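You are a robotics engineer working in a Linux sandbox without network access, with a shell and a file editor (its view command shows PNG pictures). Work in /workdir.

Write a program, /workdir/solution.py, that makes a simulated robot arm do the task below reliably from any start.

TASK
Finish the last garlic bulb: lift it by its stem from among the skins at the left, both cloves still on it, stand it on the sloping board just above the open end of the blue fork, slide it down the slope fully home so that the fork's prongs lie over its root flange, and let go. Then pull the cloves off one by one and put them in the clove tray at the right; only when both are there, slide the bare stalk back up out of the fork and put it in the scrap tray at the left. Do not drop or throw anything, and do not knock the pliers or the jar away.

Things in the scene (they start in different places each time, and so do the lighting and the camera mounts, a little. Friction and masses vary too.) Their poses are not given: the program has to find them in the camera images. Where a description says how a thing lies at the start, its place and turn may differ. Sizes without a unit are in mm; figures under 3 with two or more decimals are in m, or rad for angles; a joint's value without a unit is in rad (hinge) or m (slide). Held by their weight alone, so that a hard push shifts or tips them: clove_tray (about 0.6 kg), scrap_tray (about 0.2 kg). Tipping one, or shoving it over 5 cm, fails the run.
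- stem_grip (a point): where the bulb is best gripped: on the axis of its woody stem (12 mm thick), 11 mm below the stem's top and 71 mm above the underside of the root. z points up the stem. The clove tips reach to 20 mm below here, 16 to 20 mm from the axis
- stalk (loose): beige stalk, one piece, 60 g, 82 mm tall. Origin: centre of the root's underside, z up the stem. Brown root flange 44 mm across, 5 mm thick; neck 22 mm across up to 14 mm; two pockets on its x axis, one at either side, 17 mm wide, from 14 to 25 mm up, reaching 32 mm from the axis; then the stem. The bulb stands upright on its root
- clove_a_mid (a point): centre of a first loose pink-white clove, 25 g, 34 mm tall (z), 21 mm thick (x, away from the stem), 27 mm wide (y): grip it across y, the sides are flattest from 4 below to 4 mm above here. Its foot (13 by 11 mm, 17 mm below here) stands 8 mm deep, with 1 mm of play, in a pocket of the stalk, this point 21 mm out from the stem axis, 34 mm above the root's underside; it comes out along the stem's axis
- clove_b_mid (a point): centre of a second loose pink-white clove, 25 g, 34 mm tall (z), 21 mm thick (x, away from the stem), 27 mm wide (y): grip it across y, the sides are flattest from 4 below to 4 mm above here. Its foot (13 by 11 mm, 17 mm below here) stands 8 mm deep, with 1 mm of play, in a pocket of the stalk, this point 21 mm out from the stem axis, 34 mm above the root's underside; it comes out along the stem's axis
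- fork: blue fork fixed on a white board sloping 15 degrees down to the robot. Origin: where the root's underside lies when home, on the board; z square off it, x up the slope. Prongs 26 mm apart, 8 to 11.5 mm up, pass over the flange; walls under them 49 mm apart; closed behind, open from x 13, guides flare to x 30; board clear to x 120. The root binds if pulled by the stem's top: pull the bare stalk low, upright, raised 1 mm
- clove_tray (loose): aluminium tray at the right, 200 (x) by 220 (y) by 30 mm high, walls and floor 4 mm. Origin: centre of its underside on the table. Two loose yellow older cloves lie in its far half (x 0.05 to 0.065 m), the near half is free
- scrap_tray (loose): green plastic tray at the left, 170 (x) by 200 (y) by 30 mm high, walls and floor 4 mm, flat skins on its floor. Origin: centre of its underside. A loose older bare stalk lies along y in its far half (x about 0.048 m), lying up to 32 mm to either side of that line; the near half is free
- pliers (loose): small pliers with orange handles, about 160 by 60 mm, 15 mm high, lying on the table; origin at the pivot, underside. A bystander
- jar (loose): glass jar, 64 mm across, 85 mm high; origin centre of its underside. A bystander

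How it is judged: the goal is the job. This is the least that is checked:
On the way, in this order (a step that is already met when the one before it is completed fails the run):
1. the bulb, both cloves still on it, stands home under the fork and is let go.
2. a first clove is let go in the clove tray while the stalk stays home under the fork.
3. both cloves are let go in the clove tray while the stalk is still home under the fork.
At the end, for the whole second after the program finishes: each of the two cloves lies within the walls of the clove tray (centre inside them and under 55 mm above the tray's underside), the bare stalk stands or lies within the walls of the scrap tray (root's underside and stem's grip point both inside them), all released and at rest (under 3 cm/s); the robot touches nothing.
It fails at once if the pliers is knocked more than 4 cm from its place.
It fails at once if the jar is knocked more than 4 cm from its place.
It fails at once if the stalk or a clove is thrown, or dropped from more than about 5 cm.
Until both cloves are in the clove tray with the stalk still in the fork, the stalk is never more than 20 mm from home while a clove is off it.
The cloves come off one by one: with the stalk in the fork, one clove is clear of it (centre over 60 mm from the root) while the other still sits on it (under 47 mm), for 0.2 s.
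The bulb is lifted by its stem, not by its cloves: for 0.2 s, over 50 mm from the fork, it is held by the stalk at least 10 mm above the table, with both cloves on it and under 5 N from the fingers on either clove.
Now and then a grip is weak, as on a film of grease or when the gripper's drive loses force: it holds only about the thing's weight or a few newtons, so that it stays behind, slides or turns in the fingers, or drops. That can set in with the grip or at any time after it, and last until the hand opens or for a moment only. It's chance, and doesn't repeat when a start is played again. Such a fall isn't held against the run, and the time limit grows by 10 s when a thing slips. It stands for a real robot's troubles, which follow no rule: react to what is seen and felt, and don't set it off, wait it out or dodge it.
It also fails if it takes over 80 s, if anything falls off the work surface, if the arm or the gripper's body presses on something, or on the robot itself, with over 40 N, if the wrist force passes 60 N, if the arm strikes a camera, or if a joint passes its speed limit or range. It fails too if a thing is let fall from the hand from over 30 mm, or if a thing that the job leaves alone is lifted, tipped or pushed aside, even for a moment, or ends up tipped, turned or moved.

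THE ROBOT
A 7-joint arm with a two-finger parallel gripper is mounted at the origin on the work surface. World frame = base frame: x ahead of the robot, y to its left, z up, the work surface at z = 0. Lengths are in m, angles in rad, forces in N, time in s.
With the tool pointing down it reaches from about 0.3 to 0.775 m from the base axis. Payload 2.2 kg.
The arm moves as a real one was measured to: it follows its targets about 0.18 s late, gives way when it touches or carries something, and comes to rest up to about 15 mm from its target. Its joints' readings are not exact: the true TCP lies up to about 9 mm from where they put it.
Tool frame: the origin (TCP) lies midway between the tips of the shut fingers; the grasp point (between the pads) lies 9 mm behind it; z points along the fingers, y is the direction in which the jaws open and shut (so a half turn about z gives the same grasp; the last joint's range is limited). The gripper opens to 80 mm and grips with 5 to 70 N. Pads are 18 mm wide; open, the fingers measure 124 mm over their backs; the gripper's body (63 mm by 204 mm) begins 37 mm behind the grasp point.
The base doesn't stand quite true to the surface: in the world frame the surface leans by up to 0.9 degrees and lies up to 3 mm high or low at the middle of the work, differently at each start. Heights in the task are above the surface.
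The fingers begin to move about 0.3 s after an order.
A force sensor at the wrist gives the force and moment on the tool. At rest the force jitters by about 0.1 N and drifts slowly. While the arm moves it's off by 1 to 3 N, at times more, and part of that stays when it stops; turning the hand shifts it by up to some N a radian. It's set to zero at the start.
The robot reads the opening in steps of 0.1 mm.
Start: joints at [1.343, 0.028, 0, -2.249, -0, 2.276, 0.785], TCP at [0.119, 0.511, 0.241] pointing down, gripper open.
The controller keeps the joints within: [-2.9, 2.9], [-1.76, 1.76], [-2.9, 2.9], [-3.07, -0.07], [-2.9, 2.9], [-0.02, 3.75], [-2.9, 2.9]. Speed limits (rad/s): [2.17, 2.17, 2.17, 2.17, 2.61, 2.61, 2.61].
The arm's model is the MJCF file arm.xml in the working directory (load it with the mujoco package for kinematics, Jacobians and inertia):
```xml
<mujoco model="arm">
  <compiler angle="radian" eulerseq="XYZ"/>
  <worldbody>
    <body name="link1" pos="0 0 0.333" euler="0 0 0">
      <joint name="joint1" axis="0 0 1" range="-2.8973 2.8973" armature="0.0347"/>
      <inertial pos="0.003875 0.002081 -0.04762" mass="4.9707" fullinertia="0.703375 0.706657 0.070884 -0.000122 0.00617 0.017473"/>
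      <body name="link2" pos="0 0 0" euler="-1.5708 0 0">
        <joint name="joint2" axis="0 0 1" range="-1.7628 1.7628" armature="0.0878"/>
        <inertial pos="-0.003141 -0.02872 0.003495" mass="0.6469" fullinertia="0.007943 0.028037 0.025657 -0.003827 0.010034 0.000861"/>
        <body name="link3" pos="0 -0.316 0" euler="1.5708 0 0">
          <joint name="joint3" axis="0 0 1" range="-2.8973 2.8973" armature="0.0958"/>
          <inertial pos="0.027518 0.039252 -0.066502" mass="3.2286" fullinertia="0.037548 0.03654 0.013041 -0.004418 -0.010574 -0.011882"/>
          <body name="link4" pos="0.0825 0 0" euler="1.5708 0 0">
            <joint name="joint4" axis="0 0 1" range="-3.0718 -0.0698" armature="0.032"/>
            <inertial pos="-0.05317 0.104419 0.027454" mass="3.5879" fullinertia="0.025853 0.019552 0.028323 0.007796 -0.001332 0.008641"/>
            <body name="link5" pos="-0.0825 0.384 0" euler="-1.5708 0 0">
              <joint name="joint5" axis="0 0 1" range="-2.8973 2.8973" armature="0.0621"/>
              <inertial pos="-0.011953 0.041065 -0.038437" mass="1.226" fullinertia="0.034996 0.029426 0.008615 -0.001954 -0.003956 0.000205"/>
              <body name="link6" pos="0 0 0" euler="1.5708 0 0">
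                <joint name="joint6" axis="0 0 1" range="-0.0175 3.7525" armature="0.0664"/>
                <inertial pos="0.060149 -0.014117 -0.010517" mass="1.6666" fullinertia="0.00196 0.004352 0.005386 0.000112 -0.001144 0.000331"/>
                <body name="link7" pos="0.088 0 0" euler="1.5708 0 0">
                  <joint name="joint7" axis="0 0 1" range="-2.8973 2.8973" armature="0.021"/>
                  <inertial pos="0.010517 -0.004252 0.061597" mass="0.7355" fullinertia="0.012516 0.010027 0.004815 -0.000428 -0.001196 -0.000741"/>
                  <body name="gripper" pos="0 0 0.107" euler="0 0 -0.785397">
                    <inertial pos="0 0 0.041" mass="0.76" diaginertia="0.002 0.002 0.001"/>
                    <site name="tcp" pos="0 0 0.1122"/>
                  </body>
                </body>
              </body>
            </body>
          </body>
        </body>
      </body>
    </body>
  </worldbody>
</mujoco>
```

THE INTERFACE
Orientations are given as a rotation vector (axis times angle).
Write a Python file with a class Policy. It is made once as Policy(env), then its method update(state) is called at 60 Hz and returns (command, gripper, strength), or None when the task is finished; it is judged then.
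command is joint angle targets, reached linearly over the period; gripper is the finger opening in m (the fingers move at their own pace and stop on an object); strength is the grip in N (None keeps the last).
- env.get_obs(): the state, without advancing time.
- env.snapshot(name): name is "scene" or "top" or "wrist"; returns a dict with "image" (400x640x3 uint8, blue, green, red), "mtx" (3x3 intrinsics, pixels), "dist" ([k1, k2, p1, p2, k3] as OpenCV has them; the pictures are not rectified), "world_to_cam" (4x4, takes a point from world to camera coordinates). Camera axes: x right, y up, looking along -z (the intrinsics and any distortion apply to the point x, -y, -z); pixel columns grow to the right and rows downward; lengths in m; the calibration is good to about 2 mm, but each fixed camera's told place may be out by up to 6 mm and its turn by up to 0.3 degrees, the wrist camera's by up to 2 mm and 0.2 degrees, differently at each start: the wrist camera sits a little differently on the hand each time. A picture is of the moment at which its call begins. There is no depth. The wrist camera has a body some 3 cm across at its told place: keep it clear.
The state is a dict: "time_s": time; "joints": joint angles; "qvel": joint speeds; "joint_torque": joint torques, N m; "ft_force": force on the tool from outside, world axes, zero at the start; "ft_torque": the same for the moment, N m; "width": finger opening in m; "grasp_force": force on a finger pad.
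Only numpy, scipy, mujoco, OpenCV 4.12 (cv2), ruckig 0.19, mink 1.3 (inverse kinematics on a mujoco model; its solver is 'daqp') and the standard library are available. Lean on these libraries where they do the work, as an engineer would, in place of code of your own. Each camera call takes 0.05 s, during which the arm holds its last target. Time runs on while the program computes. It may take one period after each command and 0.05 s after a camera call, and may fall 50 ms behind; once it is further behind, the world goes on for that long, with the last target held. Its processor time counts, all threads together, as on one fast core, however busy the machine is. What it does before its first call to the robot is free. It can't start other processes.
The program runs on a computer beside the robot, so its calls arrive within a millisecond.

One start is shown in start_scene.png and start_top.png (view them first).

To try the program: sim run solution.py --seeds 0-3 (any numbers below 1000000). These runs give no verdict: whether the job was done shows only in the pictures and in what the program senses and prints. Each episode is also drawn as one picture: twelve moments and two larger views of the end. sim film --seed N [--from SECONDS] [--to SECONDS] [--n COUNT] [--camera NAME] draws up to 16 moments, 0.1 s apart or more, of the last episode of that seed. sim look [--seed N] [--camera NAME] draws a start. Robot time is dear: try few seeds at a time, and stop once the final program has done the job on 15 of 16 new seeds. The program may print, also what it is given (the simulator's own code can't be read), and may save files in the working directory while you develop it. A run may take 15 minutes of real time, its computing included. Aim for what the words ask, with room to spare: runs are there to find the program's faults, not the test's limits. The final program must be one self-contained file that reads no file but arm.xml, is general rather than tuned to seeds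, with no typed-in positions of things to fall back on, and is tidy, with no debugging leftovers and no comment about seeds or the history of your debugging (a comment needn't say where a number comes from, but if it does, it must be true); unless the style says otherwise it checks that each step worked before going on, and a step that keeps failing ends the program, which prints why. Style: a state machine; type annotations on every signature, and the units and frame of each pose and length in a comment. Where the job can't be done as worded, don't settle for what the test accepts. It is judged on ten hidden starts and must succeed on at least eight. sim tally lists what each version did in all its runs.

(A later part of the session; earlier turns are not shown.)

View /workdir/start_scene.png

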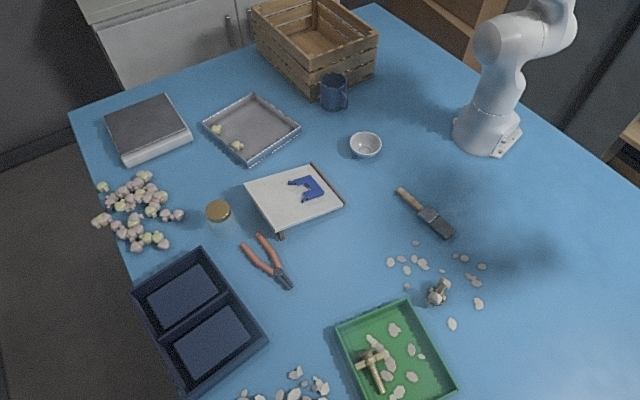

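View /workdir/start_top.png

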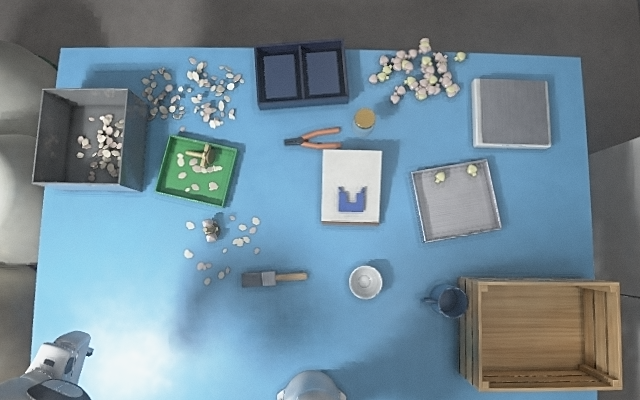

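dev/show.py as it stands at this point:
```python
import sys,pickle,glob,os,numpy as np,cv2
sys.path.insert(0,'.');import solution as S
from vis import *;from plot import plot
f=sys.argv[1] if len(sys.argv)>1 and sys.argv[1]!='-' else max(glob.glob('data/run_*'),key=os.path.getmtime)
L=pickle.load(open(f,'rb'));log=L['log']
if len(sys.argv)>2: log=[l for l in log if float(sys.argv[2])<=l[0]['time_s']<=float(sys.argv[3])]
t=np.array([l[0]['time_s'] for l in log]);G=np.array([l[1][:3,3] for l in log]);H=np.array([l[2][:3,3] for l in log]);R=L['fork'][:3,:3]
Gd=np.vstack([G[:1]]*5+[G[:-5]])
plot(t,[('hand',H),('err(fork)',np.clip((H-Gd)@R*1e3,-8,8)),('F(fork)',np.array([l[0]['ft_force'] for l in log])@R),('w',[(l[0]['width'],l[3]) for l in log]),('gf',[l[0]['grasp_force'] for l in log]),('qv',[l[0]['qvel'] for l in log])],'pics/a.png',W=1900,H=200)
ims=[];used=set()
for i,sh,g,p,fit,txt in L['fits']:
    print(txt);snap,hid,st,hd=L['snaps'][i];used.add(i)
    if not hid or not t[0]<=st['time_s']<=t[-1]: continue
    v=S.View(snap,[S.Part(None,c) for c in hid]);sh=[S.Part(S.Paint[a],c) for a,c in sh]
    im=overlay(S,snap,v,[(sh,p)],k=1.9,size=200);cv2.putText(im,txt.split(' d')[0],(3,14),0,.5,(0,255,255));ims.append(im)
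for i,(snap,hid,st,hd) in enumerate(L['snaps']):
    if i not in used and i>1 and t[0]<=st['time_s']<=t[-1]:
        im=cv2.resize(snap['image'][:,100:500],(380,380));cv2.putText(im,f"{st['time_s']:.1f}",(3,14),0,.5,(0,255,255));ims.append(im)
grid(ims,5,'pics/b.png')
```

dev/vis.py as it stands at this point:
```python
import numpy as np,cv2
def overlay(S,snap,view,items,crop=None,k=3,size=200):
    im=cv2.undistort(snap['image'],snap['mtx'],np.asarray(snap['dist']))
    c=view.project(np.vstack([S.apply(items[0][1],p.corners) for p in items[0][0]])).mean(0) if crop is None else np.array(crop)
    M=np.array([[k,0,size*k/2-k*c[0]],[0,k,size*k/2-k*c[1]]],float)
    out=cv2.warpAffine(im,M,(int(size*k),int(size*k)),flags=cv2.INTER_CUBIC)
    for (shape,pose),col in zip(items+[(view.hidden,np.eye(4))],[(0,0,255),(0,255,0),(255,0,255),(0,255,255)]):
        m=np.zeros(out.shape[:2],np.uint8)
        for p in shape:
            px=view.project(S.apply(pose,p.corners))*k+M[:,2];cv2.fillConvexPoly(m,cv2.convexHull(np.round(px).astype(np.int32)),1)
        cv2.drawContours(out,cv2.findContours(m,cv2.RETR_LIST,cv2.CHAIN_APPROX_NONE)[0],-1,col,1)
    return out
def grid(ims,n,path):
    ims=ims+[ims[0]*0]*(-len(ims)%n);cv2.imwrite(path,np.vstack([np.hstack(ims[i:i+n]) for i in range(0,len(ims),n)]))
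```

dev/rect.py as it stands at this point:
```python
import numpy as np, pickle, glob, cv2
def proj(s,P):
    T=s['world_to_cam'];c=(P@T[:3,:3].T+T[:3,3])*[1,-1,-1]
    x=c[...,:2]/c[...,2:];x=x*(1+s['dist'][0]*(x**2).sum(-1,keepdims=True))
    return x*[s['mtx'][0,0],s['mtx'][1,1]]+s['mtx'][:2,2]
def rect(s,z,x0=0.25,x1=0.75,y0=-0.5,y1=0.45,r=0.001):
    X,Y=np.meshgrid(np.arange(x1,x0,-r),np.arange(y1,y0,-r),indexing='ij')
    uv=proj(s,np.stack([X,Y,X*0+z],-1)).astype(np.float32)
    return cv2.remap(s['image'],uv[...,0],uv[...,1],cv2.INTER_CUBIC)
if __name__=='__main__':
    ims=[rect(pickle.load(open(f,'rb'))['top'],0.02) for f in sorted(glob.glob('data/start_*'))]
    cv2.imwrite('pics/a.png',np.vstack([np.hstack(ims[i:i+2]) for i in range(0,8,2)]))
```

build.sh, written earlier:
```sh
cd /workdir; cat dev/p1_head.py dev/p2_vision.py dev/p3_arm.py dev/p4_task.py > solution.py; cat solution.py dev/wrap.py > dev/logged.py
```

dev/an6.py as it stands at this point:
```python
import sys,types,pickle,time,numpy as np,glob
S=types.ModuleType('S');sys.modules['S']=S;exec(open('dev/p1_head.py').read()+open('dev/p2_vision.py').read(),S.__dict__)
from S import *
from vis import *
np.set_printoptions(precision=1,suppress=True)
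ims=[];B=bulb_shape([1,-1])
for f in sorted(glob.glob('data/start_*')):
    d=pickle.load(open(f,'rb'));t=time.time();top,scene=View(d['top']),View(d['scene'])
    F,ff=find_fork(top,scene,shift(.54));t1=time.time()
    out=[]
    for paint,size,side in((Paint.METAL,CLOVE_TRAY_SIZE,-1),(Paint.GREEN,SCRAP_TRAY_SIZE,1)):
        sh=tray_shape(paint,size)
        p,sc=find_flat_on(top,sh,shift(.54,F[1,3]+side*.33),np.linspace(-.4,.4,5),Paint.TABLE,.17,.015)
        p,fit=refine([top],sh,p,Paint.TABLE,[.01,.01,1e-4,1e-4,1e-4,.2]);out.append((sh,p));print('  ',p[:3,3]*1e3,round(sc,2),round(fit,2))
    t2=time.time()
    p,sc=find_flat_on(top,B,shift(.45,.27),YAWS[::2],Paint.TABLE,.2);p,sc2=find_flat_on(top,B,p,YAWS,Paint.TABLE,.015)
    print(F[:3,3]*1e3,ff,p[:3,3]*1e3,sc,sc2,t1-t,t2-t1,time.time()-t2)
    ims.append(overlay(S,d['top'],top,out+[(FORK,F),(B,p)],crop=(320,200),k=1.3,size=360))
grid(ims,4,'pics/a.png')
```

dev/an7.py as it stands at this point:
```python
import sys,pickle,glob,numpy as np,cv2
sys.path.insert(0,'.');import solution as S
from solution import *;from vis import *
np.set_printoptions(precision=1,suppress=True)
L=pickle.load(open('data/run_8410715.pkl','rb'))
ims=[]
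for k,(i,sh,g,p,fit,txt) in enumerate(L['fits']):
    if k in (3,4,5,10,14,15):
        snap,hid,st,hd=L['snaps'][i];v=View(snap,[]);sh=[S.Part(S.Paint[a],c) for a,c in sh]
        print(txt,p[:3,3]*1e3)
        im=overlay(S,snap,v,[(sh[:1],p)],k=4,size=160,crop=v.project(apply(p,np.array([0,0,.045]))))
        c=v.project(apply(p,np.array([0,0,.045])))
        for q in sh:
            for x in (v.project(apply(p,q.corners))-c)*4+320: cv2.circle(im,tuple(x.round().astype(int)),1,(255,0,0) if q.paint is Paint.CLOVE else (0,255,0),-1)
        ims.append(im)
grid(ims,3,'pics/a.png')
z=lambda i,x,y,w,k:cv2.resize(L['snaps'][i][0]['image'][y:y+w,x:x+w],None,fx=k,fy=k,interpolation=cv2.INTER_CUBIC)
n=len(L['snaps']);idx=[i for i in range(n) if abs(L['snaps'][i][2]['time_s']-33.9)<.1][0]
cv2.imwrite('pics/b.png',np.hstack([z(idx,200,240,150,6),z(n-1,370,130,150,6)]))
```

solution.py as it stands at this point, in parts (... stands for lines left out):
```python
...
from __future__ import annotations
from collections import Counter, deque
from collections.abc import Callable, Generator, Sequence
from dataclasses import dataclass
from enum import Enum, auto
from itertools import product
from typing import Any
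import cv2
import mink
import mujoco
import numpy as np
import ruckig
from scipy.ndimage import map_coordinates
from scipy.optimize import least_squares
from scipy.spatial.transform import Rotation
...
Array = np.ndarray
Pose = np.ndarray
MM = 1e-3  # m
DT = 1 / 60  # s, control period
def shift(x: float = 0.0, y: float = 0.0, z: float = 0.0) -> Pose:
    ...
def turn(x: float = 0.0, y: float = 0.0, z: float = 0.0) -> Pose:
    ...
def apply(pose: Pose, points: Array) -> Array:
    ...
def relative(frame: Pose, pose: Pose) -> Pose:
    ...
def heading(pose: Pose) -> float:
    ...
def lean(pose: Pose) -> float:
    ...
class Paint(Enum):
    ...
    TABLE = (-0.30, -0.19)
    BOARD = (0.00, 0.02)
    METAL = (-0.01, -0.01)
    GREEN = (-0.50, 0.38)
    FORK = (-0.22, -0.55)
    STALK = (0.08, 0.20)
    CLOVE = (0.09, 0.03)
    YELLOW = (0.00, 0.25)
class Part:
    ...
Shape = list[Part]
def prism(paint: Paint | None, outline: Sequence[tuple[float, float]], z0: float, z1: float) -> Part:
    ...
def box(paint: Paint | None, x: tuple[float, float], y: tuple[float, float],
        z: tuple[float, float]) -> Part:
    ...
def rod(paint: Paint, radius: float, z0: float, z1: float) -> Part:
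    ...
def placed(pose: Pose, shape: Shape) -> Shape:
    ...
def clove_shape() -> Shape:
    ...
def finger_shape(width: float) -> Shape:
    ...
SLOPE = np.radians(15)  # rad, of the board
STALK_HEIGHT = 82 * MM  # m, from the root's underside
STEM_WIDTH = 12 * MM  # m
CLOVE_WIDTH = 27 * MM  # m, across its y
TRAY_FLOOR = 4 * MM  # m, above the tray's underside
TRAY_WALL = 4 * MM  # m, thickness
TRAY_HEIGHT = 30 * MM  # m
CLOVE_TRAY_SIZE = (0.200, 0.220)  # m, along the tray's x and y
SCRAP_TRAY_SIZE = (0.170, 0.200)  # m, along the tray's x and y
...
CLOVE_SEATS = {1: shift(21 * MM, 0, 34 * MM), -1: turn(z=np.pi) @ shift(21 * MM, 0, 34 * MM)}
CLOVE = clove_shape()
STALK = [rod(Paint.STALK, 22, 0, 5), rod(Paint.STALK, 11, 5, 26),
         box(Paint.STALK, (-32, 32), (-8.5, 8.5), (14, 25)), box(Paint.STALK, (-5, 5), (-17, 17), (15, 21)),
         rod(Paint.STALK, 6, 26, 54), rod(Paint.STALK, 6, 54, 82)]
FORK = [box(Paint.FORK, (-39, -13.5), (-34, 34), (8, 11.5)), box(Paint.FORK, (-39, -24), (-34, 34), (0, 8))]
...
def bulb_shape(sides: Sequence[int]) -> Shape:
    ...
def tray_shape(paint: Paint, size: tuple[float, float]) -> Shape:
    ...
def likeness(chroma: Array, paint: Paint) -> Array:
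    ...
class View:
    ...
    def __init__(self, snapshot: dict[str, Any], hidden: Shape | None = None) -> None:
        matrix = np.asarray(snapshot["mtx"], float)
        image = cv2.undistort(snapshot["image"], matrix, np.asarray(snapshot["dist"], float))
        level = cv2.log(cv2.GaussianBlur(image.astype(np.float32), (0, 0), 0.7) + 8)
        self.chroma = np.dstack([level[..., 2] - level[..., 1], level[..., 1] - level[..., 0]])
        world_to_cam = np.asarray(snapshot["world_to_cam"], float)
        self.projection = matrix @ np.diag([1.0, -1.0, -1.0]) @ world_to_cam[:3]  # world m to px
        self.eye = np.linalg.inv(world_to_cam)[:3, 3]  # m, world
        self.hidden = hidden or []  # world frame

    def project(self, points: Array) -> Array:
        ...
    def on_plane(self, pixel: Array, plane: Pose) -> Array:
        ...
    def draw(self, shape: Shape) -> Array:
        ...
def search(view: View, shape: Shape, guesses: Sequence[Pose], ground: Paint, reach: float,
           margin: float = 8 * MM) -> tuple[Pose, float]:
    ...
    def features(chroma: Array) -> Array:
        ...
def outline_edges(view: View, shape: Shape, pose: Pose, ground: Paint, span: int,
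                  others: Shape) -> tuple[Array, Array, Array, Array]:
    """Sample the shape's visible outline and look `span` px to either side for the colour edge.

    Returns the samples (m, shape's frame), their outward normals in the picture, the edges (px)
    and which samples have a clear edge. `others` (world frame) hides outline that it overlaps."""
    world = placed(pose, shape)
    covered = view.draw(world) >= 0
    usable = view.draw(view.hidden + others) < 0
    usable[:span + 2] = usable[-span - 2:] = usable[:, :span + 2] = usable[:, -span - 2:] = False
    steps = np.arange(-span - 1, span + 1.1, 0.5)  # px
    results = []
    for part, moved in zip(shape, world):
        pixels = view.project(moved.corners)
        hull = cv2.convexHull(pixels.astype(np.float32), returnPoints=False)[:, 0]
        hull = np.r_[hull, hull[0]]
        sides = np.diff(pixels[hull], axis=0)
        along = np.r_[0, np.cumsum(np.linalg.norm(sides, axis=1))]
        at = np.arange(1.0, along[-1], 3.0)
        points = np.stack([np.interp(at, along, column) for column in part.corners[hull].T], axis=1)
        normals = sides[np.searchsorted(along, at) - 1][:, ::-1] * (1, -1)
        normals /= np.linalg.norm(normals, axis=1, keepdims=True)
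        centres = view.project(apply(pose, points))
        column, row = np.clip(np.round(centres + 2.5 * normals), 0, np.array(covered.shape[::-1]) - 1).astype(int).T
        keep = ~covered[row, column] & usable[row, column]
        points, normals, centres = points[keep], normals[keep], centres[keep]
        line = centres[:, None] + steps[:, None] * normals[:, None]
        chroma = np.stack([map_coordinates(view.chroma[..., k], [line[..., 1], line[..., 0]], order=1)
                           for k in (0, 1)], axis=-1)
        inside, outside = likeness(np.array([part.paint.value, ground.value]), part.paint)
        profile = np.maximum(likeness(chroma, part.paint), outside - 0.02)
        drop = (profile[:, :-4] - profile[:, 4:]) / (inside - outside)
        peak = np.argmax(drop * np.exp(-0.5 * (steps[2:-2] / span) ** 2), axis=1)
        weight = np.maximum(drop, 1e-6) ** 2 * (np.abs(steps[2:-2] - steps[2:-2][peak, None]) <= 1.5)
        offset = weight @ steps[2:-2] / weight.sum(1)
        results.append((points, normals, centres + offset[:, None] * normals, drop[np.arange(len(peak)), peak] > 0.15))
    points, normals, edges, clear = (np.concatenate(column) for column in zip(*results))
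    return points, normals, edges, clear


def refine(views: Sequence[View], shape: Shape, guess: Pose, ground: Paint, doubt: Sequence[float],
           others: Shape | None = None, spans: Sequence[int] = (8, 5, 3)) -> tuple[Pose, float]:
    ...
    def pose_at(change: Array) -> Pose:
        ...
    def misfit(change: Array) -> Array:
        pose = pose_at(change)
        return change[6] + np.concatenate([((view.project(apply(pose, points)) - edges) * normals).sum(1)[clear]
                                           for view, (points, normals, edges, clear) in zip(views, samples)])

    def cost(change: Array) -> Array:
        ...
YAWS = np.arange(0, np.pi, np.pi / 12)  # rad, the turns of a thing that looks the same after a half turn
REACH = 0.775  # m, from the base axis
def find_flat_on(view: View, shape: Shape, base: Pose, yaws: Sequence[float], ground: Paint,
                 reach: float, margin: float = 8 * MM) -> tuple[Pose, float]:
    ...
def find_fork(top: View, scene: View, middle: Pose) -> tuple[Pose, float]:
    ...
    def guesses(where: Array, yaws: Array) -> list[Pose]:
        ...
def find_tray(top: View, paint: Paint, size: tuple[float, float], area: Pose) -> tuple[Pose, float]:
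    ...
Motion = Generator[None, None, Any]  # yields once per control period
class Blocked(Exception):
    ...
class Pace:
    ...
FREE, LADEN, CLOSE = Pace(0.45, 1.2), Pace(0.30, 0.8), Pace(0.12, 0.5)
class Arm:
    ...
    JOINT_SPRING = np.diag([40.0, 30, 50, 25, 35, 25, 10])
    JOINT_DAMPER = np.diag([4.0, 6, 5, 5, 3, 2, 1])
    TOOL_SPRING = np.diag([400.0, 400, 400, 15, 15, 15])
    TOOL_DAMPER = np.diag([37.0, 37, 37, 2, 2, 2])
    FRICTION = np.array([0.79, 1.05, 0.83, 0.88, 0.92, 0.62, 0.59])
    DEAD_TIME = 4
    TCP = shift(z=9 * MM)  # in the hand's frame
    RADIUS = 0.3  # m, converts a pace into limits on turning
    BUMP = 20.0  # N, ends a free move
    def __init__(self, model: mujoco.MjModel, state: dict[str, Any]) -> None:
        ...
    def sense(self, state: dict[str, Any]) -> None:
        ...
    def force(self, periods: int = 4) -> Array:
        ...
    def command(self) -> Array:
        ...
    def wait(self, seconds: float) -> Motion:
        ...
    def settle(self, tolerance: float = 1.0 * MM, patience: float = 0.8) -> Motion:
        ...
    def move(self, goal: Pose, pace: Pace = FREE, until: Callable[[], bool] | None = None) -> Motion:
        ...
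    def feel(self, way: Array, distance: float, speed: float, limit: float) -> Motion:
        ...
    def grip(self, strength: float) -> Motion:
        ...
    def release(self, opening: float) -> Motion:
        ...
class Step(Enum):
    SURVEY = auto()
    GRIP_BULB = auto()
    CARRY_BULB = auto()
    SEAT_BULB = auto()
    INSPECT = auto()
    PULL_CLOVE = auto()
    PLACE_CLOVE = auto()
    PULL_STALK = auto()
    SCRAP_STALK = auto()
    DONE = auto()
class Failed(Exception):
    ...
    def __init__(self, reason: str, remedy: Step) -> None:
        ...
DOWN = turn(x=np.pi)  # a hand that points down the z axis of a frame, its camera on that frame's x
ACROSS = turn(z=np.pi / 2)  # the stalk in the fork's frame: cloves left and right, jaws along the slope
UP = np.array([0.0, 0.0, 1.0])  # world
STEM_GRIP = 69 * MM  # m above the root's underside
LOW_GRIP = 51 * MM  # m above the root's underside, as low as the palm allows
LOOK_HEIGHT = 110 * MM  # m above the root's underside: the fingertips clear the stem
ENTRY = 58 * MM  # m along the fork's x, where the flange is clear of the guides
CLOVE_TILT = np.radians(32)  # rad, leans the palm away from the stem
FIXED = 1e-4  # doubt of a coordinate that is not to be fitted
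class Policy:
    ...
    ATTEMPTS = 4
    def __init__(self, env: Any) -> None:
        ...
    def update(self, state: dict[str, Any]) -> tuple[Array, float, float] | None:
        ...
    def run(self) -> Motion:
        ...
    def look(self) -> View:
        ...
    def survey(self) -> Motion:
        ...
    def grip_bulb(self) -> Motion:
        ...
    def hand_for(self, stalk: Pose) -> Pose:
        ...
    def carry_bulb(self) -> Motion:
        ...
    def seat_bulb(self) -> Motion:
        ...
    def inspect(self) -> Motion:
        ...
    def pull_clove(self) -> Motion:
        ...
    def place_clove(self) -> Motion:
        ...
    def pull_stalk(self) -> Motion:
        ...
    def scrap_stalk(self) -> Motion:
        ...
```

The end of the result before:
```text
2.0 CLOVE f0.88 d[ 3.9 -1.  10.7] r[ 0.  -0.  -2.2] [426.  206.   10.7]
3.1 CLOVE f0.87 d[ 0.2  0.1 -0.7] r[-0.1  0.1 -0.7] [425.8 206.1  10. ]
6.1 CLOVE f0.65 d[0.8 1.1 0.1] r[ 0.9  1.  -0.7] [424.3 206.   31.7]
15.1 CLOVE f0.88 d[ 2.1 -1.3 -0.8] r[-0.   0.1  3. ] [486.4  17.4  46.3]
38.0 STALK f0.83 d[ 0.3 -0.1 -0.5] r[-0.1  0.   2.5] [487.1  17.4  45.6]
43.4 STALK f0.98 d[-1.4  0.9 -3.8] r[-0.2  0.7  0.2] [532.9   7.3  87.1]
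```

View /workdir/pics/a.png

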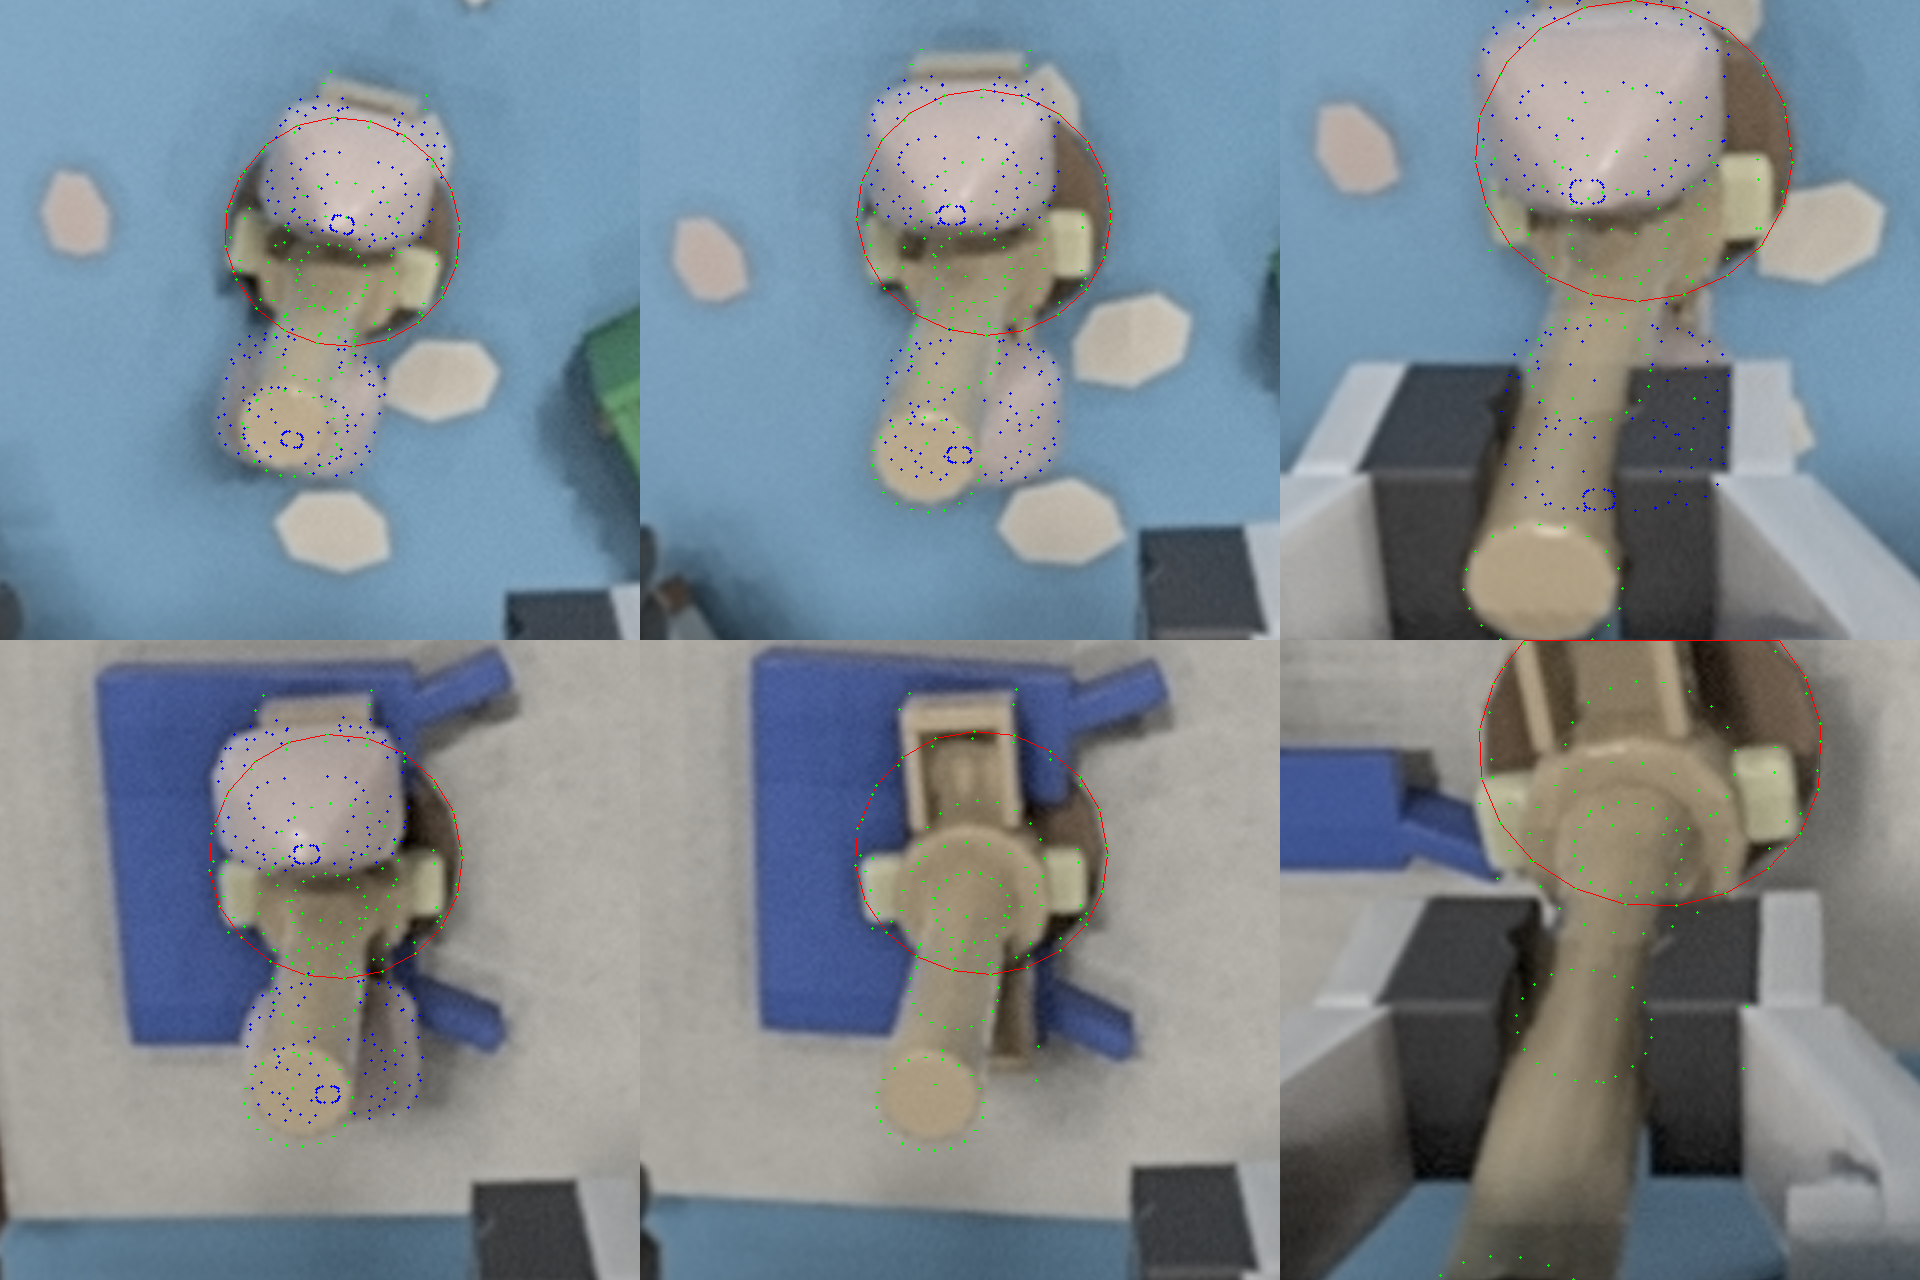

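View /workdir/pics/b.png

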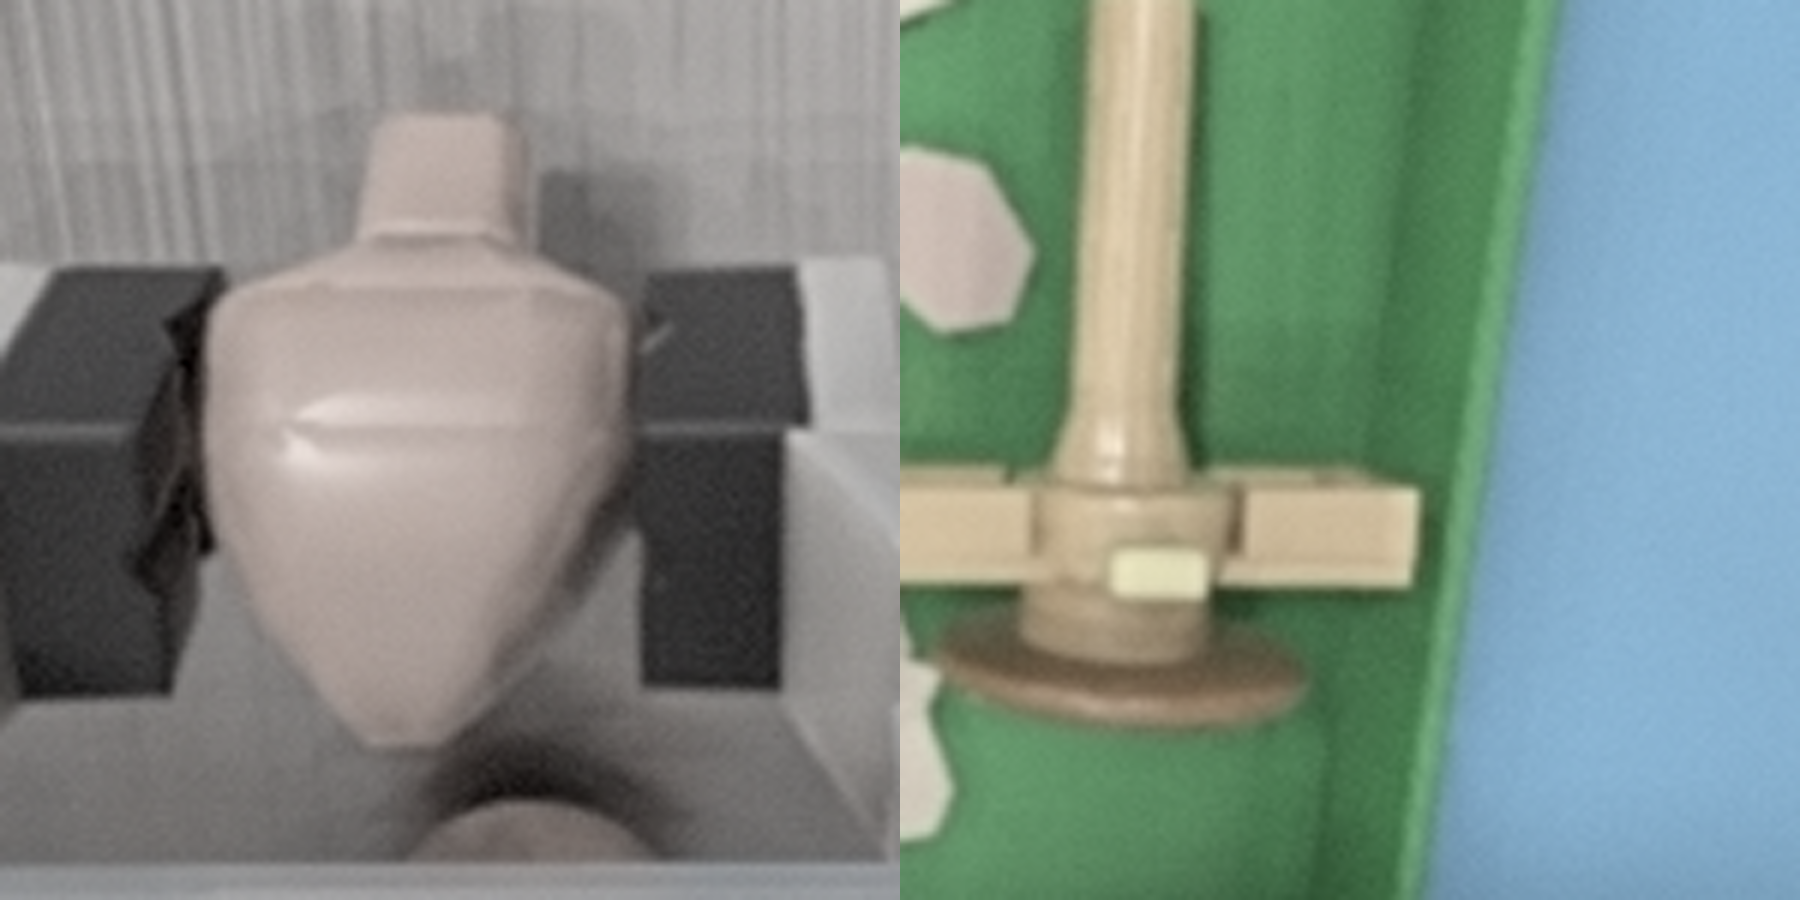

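```bash
cd /workdir; python - <<'E'
p='dev/p2_vision.py';s=open(p).read()
s=s.replace("""        world_to_cam = np.asarray(snap""","""        self.grey = cv2.GaussianBlur(cv2.cvtColor(image, cv2.COLOR_BGR2GRAY).astype(np.float32), (0, 0), 0.5)
        world_to_cam = np.asarray(snap""")
a=s.index("        peak = np.argmax(drop");b=s.index("    points, normals, edges, clear = (np")
s=s[:a]+'''        rough = steps[2:-2][np.argmax(drop * np.exp(-0.5 * (steps[2:-2] / span) ** 2), axis=1), None]
        near = np.abs(steps[2:-2] - rough) <= 2
        clear = np.max(drop * near, axis=1, initial=0) > 0.15
        # Colour bleeds over a few pixels; brightness, where it changes too, places the edge better.
        grey = map_coordinates(view.grey, [line[..., 1], line[..., 0]], order=1)
        sharpness = np.abs(grey[:, 1:-3] - grey[:, 3:-1]) + 8 * np.maximum(drop, 0)
        weight = (near * sharpness + 1e-6) ** 6
        results.append((points, normals, centres + (weight @ steps[2:-2] / weight.sum(1))[:, None] * normals, clear))
'''+s[b:]
s=s.replace("np.arange(-span - 1, span + 1.1, 0.5)","np.arange(-span - 2, span + 2.1, 0.5)")
open(p,'w').write(s)
E
sh dev/build.sh; cat > dev/an8.py <<'E'
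import sys,pickle,glob,numpy as np,cv2
src=open('solution.py').read()
np.set_printoptions(precision=1,suppress=True,linewidth=200)
import types
for name,rep in [('bias',[]),('nobias',[('return change[6] + np','return np')]),]:
  s=src
  for a,b in rep: assert a in s; s=s.replace(a,b)
  S=types.ModuleType('S');sys.modules['S']=S;exec(s,S.__dict__)
  L=pickle.load(open('data/run_8410715.pkl','rb'));print(name)
  for k,(i,sh,g,p,fit,txt) in enumerate(L['fits']):
    if k<3: continue
    snap,hid,st,hd=L['snaps'][i];v=S.View(snap,[S.Part(None,c) for c in hid]);sh=[S.Part(S.Paint[a],c) for a,c in sh]
    q,f=S.refine([v],sh,p,S.Paint.TABLE if k<6 else S.Paint.GREEN if k==16 else S.Paint.BOARD,(.005,.005,.02,.003,.003,.1))
    print(txt[:11],p[:3,3]*1e3,q[:3,3]*1e3,round(f,2),np.round(np.degrees(S.heading(q)),1))
E
python dev/an8.py
```

```text
bias
2.0 CLOVE f [426.  206.   10.7] [426.2 205.6  10.3] 0.88 135.6
3.1 CLOVE f [425.8 206.1  10. ] [426.4 205.1   6.8] 0.81 136.3
6.1 CLOVE f [424.3 206.   31.7] [424.9 205.5  30.2] 0.74 135.7
8.5 FORK f0 [487.   14.2  39.6] [487.7  15.4  42.6] 0.85 -10.3
10.1 FORK f [486.8  15.3  40.6] [487.5  15.9  42. ] 0.96 -10.3
10.1 CLOVE  [540.9   3.8  60.2] [540.8   4.2  60.5] 0.69 80.0
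15.1 FORK f [488.   15.8  39.8] [487.9  16.8  42. ] 0.77 -10.2
15.1 CLOVE  [486.4  17.4  46.3] [486.8  15.8  41.9] 0.84 82.6
26.6 FORK f [488.1  15.5  39.5] [488.   16.8  42. ] 0.77 -10.3
26.6 CLOVE  [486.8  17.1  46. ] [486.8  16.3  43.1] 0.88 83.3
38.0 FORK f [488.1  15.6  39.5] [488.1  16.5  41.4] 0.8 -10.3
38.0 STALK  [487.1  17.4  45.6] [487.2  16.5  42.3] 0.8 86.3
43.4 STALK  [532.9   7.3  87.1] [532.9   6.5  85.6] 0.9 85.8
48.4 STALK  [526.4 332.5  12.2] [526.5 332.9  12.7] 0.76 86.4
nobias
2.0 CLOVE f [426.  206.   10.7] [426.4 205.3   9.4] 0.88 135.6
3.1 CLOVE f [425.8 206.1  10. ] [426.2 205.4   7.4] 0.82 136.2
6.1 CLOVE f [424.3 206.   31.7] [424.9 205.4  30.2] 0.71 135.5
8.5 FORK f0 [487.   14.2  39.6] [487.5  15.1  41.8] 0.86 -10.3
10.1 FORK f [486.8  15.3  40.6] [487.2  15.6  41.3] 0.96 -10.3
10.1 CLOVE  [540.9   3.8  60.2] [540.8   3.4  59.4] 0.74 80.1
15.1 FORK f [488.   15.8  39.8] [487.9  16.8  41.9] 0.78 -10.2
15.1 CLOVE  [486.4  17.4  46.3] [486.9  15.3  40.8] 0.84 82.3
26.6 FORK f [488.1  15.5  39.5] [488.   16.8  42.1] 0.77 -10.3
26.6 CLOVE  [486.8  17.1  46. ] [487.   15.2  40.9] 0.87 83.0
38.0 FORK f [488.1  15.6  39.5] [488.1  16.8  42.4] 0.78 -10.4
38.0 STALK  [487.1  17.4  45.6] [487.5  15.5  40.3] 0.78 85.9
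43.4 STALK  [532.9   7.3  87.1] [533.    6.3  84.8] 0.93 86.1
48.4 STALK  [526.4 332.5  12.2] [526.7 333.6  15. ] 0.77 86.8
```

```bash
cd /workdir; cat > dev/ik.py <<'E'
import sys,numpy as np,mujoco,mink,time
sys.path.insert(0,'.');from solution import *
np.set_printoptions(precision=2,suppress=True,linewidth=200)
m=mujoco.MjModel.from_xml_path('arm.xml');q0=np.array([1.343,0.028,0,-2.249,0,2.276,.785])
def run(fx,fy,yaw,w,pull,verbose=False):
    cfg=mink.Configuration(m,q0.copy());task=mink.FrameTask('tcp','site',1.,.3);post=mink.PostureTask(m,np.array(w)*1e-3)
    lim=[mink.ConfigurationLimit(m,min_distance_from_limits=.1)]
    F=shift(fx,fy,.035)@turn(z=yaw)@turn(y=-SLOPE);S=F@ACROSS;look=S@shift(z=.11)@DOWN
    W=[shift(.42,.22,.14)@turn(z=1.3)@DOWN,F@shift(.058,0,.104)@ACROSS@DOWN,S@shift(z=.069)@DOWN,look]
    for s in(-1,1):
        g=lambda z:S@shift(s*.022,0,z)@turn(y=s*CLOVE_TILT)@DOWN
        W+=[g(.08),g(.035),g(.115),shift(.54,-.32+s*.045,.14)@ACROSS@DOWN,look]
    W+=[S@shift(z=.051)@DOWN,F@shift(.058,0,.051)@ACROSS@DOWN,shift(.53,.32,.14)@ACROSS@DOWN]
    a=cfg.get_transform_frame_to_world('tcp','site').as_matrix();T=0;err=0;Q=[];ratio=[]
    for b in W:
        b=b@Arm.TCP;line=b[:3,3]-a[:3,3];sp=Rotation.from_matrix(relative(a,b)[:3,:3]).as_rotvec();L=max(np.linalg.norm(line),.3*np.linalg.norm(sp));n=int(L/.01)+2;q=[cfg.q]
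        for u in np.linspace(0,1,n+1)[1:]:
            P=shift(*(u*line))@a@turn(*(u*sp));task.set_target(mink.SE3.from_matrix(P))
            t=cfg.q;t[[2,4]]*=1-pull*L/n;post.set_target(t)
            for k in range(3): cfg.integrate_inplace(mink.solve_ik(cfg,[task,post],1.,'daqp',1e-9,limits=lim),1.)
            q.append(cfg.q);err=max(err,np.linalg.norm(cfg.get_transform_frame_to_world('tcp','site').as_matrix()[:3,3]-P[:3,3]))
        d=np.abs(np.diff(q,axis=0)).max(1);T+=np.maximum(d/1.3,L/n/.4).sum();ratio.append(d.max()/(L/n));a=b;Q+=q
        if verbose: print(cfg.q,round(ratio[-1],1))
    Q=np.array(Q);return T,max(ratio),err*1e3,abs(Q[:,2]).max(),abs(Q[:,4]).max(),Q[:,5].max(),abs(Q[:,6]).max()
cases=[(x,y,a) for x in(.43,.49,.57) for y,a in((-.06,.28),(.09,-.28),(0,0))]
for w,pull in [([1,1,10,1,1,1,1],0),([1]*7,0),([1]*7,5),([1]*7,15),([1,1,1,1,2,1,1],5),([1,1,1,1,3,1,1],10),([1,1,2,1,1,1,1],5)]:
    r=np.array([run(*c,w,pull) for c in cases]);print(w,pull,r.mean(0)[:2],r.max(0))
run(.45,0,0,[1]*7,5,True)
E
python dev/ik.py; python dev/show.py - 9 14.5 >/dev/null
```

View /workdir/pics/a.png

```text
[1, 1, 10, 1, 1, 1, 1] 0 [10.61 29.06] [12.45 53.98  0.02  0.03  1.93  3.24  2.29]
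[1, 1, 1, 1, 1, 1, 1] 0 [10.46 21.71] [12.76 41.77  0.95  2.58  1.83  3.47  2.38]
[1, 1, 1, 1, 1, 1, 1] 5 [10.35 26.41] [12.2  68.98  0.11  1.16  1.93  3.24  2.3 ]
[1, 1, 1, 1, 1, 1, 1] 15 [10.31 25.09] [12.24 60.37  0.03  1.16  1.93  3.24  2.28]
[1, 1, 1, 1, 2, 1, 1] 5 [10.48 23.86] [12.36 41.89  0.06  2.53  1.29  3.46  2.26]
[1, 1, 1, 1, 3, 1, 1] 10 [11.85 28.71] [15.24 49.69  8.83  2.69  1.01  3.47  2.15]
[1, 1, 2, 1, 1, 1, 1] 5 [10.47 27.16] [12.33 57.33  0.03  0.36  1.93  3.24  2.28]
[ 0.75  0.12 -0.26 -2.49  0.06  2.6  -0.07] 2.4
[ 0.29  0.06 -0.28 -2.64  0.08  2.96 -0.84] 6.3
[ 0.13  0.13 -0.07 -2.77  0.24  3.16 -0.97] 5.9
[ 0.17 -0.04 -0.18 -2.82 -0.05  3.04 -0.75] 9.1
[ 0.04  0.12 -0.21 -2.59  1.21  2.47 -2.1 ] 25.3
[-0.01  0.28 -0.15 -2.51  1.33  2.49 -2.22] 3.6
[-0.06 -0.   -0.13 -2.64  1.09  2.46 -1.99] 3.6
[-0.4   0.55 -0.21 -1.81  0.15  2.34 -1.48] 3.3
[-0.12 -0.04  0.13 -2.82  0.03  3.04 -0.81] 4.7
[-0.    0.12  0.18 -2.59 -1.2   2.47  0.53] 25.0
[ 0.05  0.28  0.11 -2.51 -1.32  2.5   0.65] 3.5
[ 0.09 -0.    0.1  -2.64 -1.09  2.46  0.42] 3.6
[-0.5   0.42  0.03 -2.01 -0.02  2.43 -1.24] 7.3
[-0.2  -0.04  0.21 -2.82  0.05  3.04 -0.82] 3.9
[-0.03  0.2  -0.01 -2.75 -0.16  3.21 -0.66] 6.6
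[-0.07  0.25  0.05 -2.58 -0.11  3.09 -0.7 ] 3.0
[ 0.47  0.46  0.08 -1.95 -0.05  2.41 -0.21] 3.5
```

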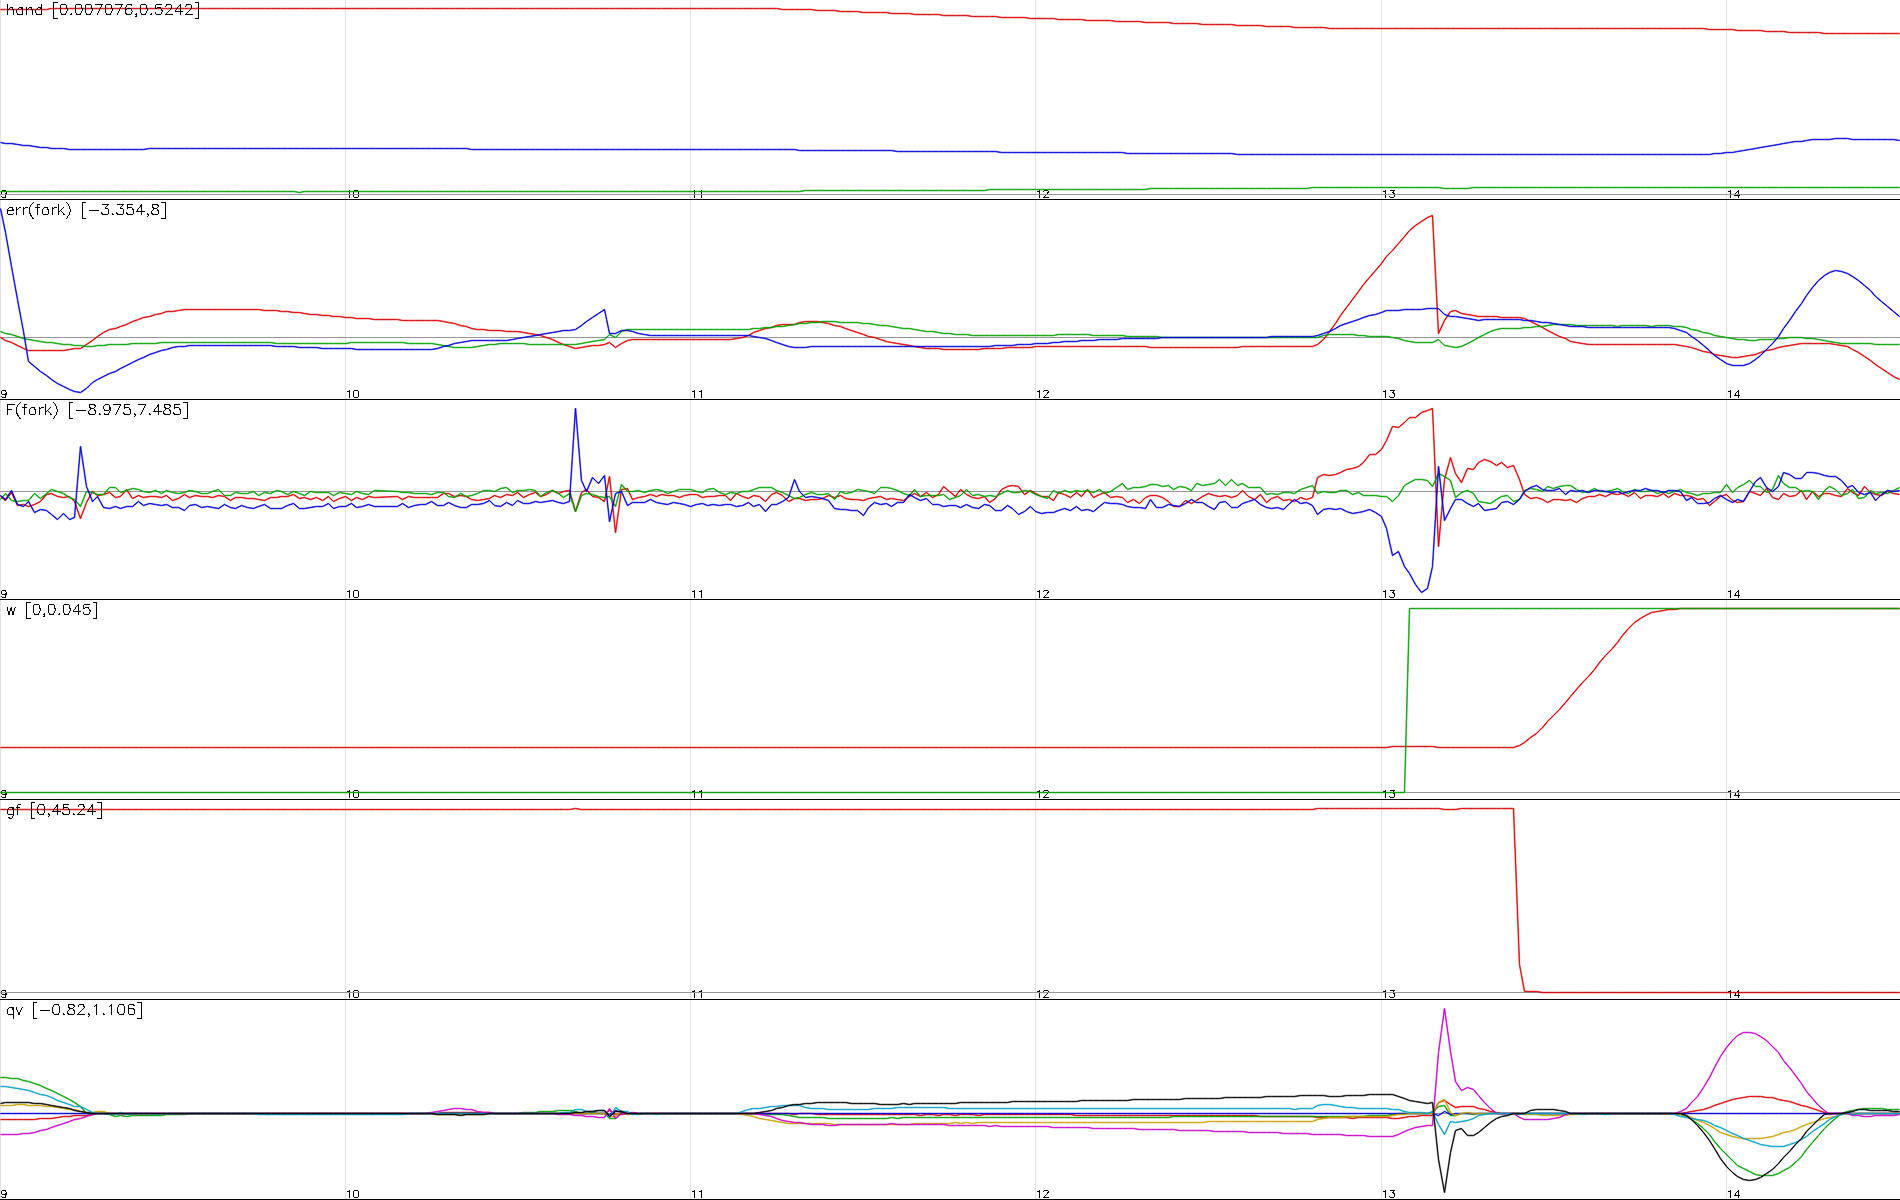

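```bash
cd /workdir; cat > dev/an9.py <<'E'
import sys,pickle,glob,numpy as np,cv2
sys.path.insert(0,'.');import solution as S
from solution import *;from vis import *;from rect import proj
np.set_printoptions(precision=2,suppress=True)
B=bulb_shape([1,-1])
for f in sorted(glob.glob('data/start_*')):
    top=View(pickle.load(open(f,'rb'))['top']);r=[]
    for k in range(3):
        p,sc=find_flat_on(top,B,shift(.45,.27),YAWS[::2],Paint.TABLE,.2);r.append((round(sc,2),p[:2,3].round(2)))
        cv2.circle(top.chroma,tuple(top.project(p[:3,3]).astype(int)),16,Paint.TABLE.value,-1)
    print(r)
L=pickle.load(open('data/run_8410715.pkl','rb'));log,shots=pickle.load(open('data/p1.pkl','rb'))
F=L['fork'];out=[]
for s in (shots[5],shots[8]):
    X,Y=np.meshgrid(np.arange(160,-100,-.4),np.arange(100,-100,-.4),indexing='ij')
    uv=proj(s,apply(F,np.stack([X,Y,X*0],-1)*1e-3)).astype(np.float32);im=cv2.remap(s['image'],uv[...,0],uv[...,1],cv2.INTER_CUBIC)
    im[::50,::3]=(0,255,255);im[::3,::50]=(0,255,255);out.append(im)
rows=[]
for t in (15.1,26.6,36.0):
    v=View([s for s in L['snaps'] if abs(s[2]['time_s']-t)<.1][0][0]);g=lambda a,k:cv2.applyColorMap(np.clip(128+a*k,0,255).astype(np.uint8),cv2.COLORMAP_TURBO)
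    c=v.chroma[110:326,200:416];rows.append(np.hstack([g(c[...,0],900),g(c[...,1],600),g(c[...,0]-.5*c[...,1],900),np.dstack([255*((c[...,0]>.04)&(c[...,1]<.09)).astype(np.uint8)]*3)]))
cv2.imwrite('pics/a.png',np.hstack([o[:648] for o in out]+[np.vstack(rows)]))
E
python dev/an9.py
```

View /workdir/pics/a.png

```text
[(0.92, array([0.38, 0.29])), (0.73, array([0.32, 0.17])), (0.68, array([0.46, 0.19]))]
[(0.85, array([0.43, 0.21])), (0.71, array([0.28, 0.16])), (0.7, array([0.35, 0.31]))]
[(0.95, array([0.41, 0.14])), (0.72, array([0.34, 0.12])), (0.69, array([0.36, 0.31]))]
[(0.87, array([0.36, 0.34])), (0.72, array([0.44, 0.28])), (0.71, array([0.28, 0.15]))]
[(0.83, array([0.41, 0.24])), (0.71, array([0.46, 0.18])), (0.7, array([0.32, 0.08]))]
[(0.89, array([0.52, 0.16])), (0.71, array([0.33, 0.13])), (0.69, array([0.46, 0.18]))]
[(0.84, array([0.39, 0.21])), (0.73, array([0.46, 0.18])), (0.71, array([0.44, 0.28]))]
[(0.84, array([0.48, 0.18])), (0.72, array([0.42, 0.2 ])), (0.71, array([0.32, 0.12]))]
```

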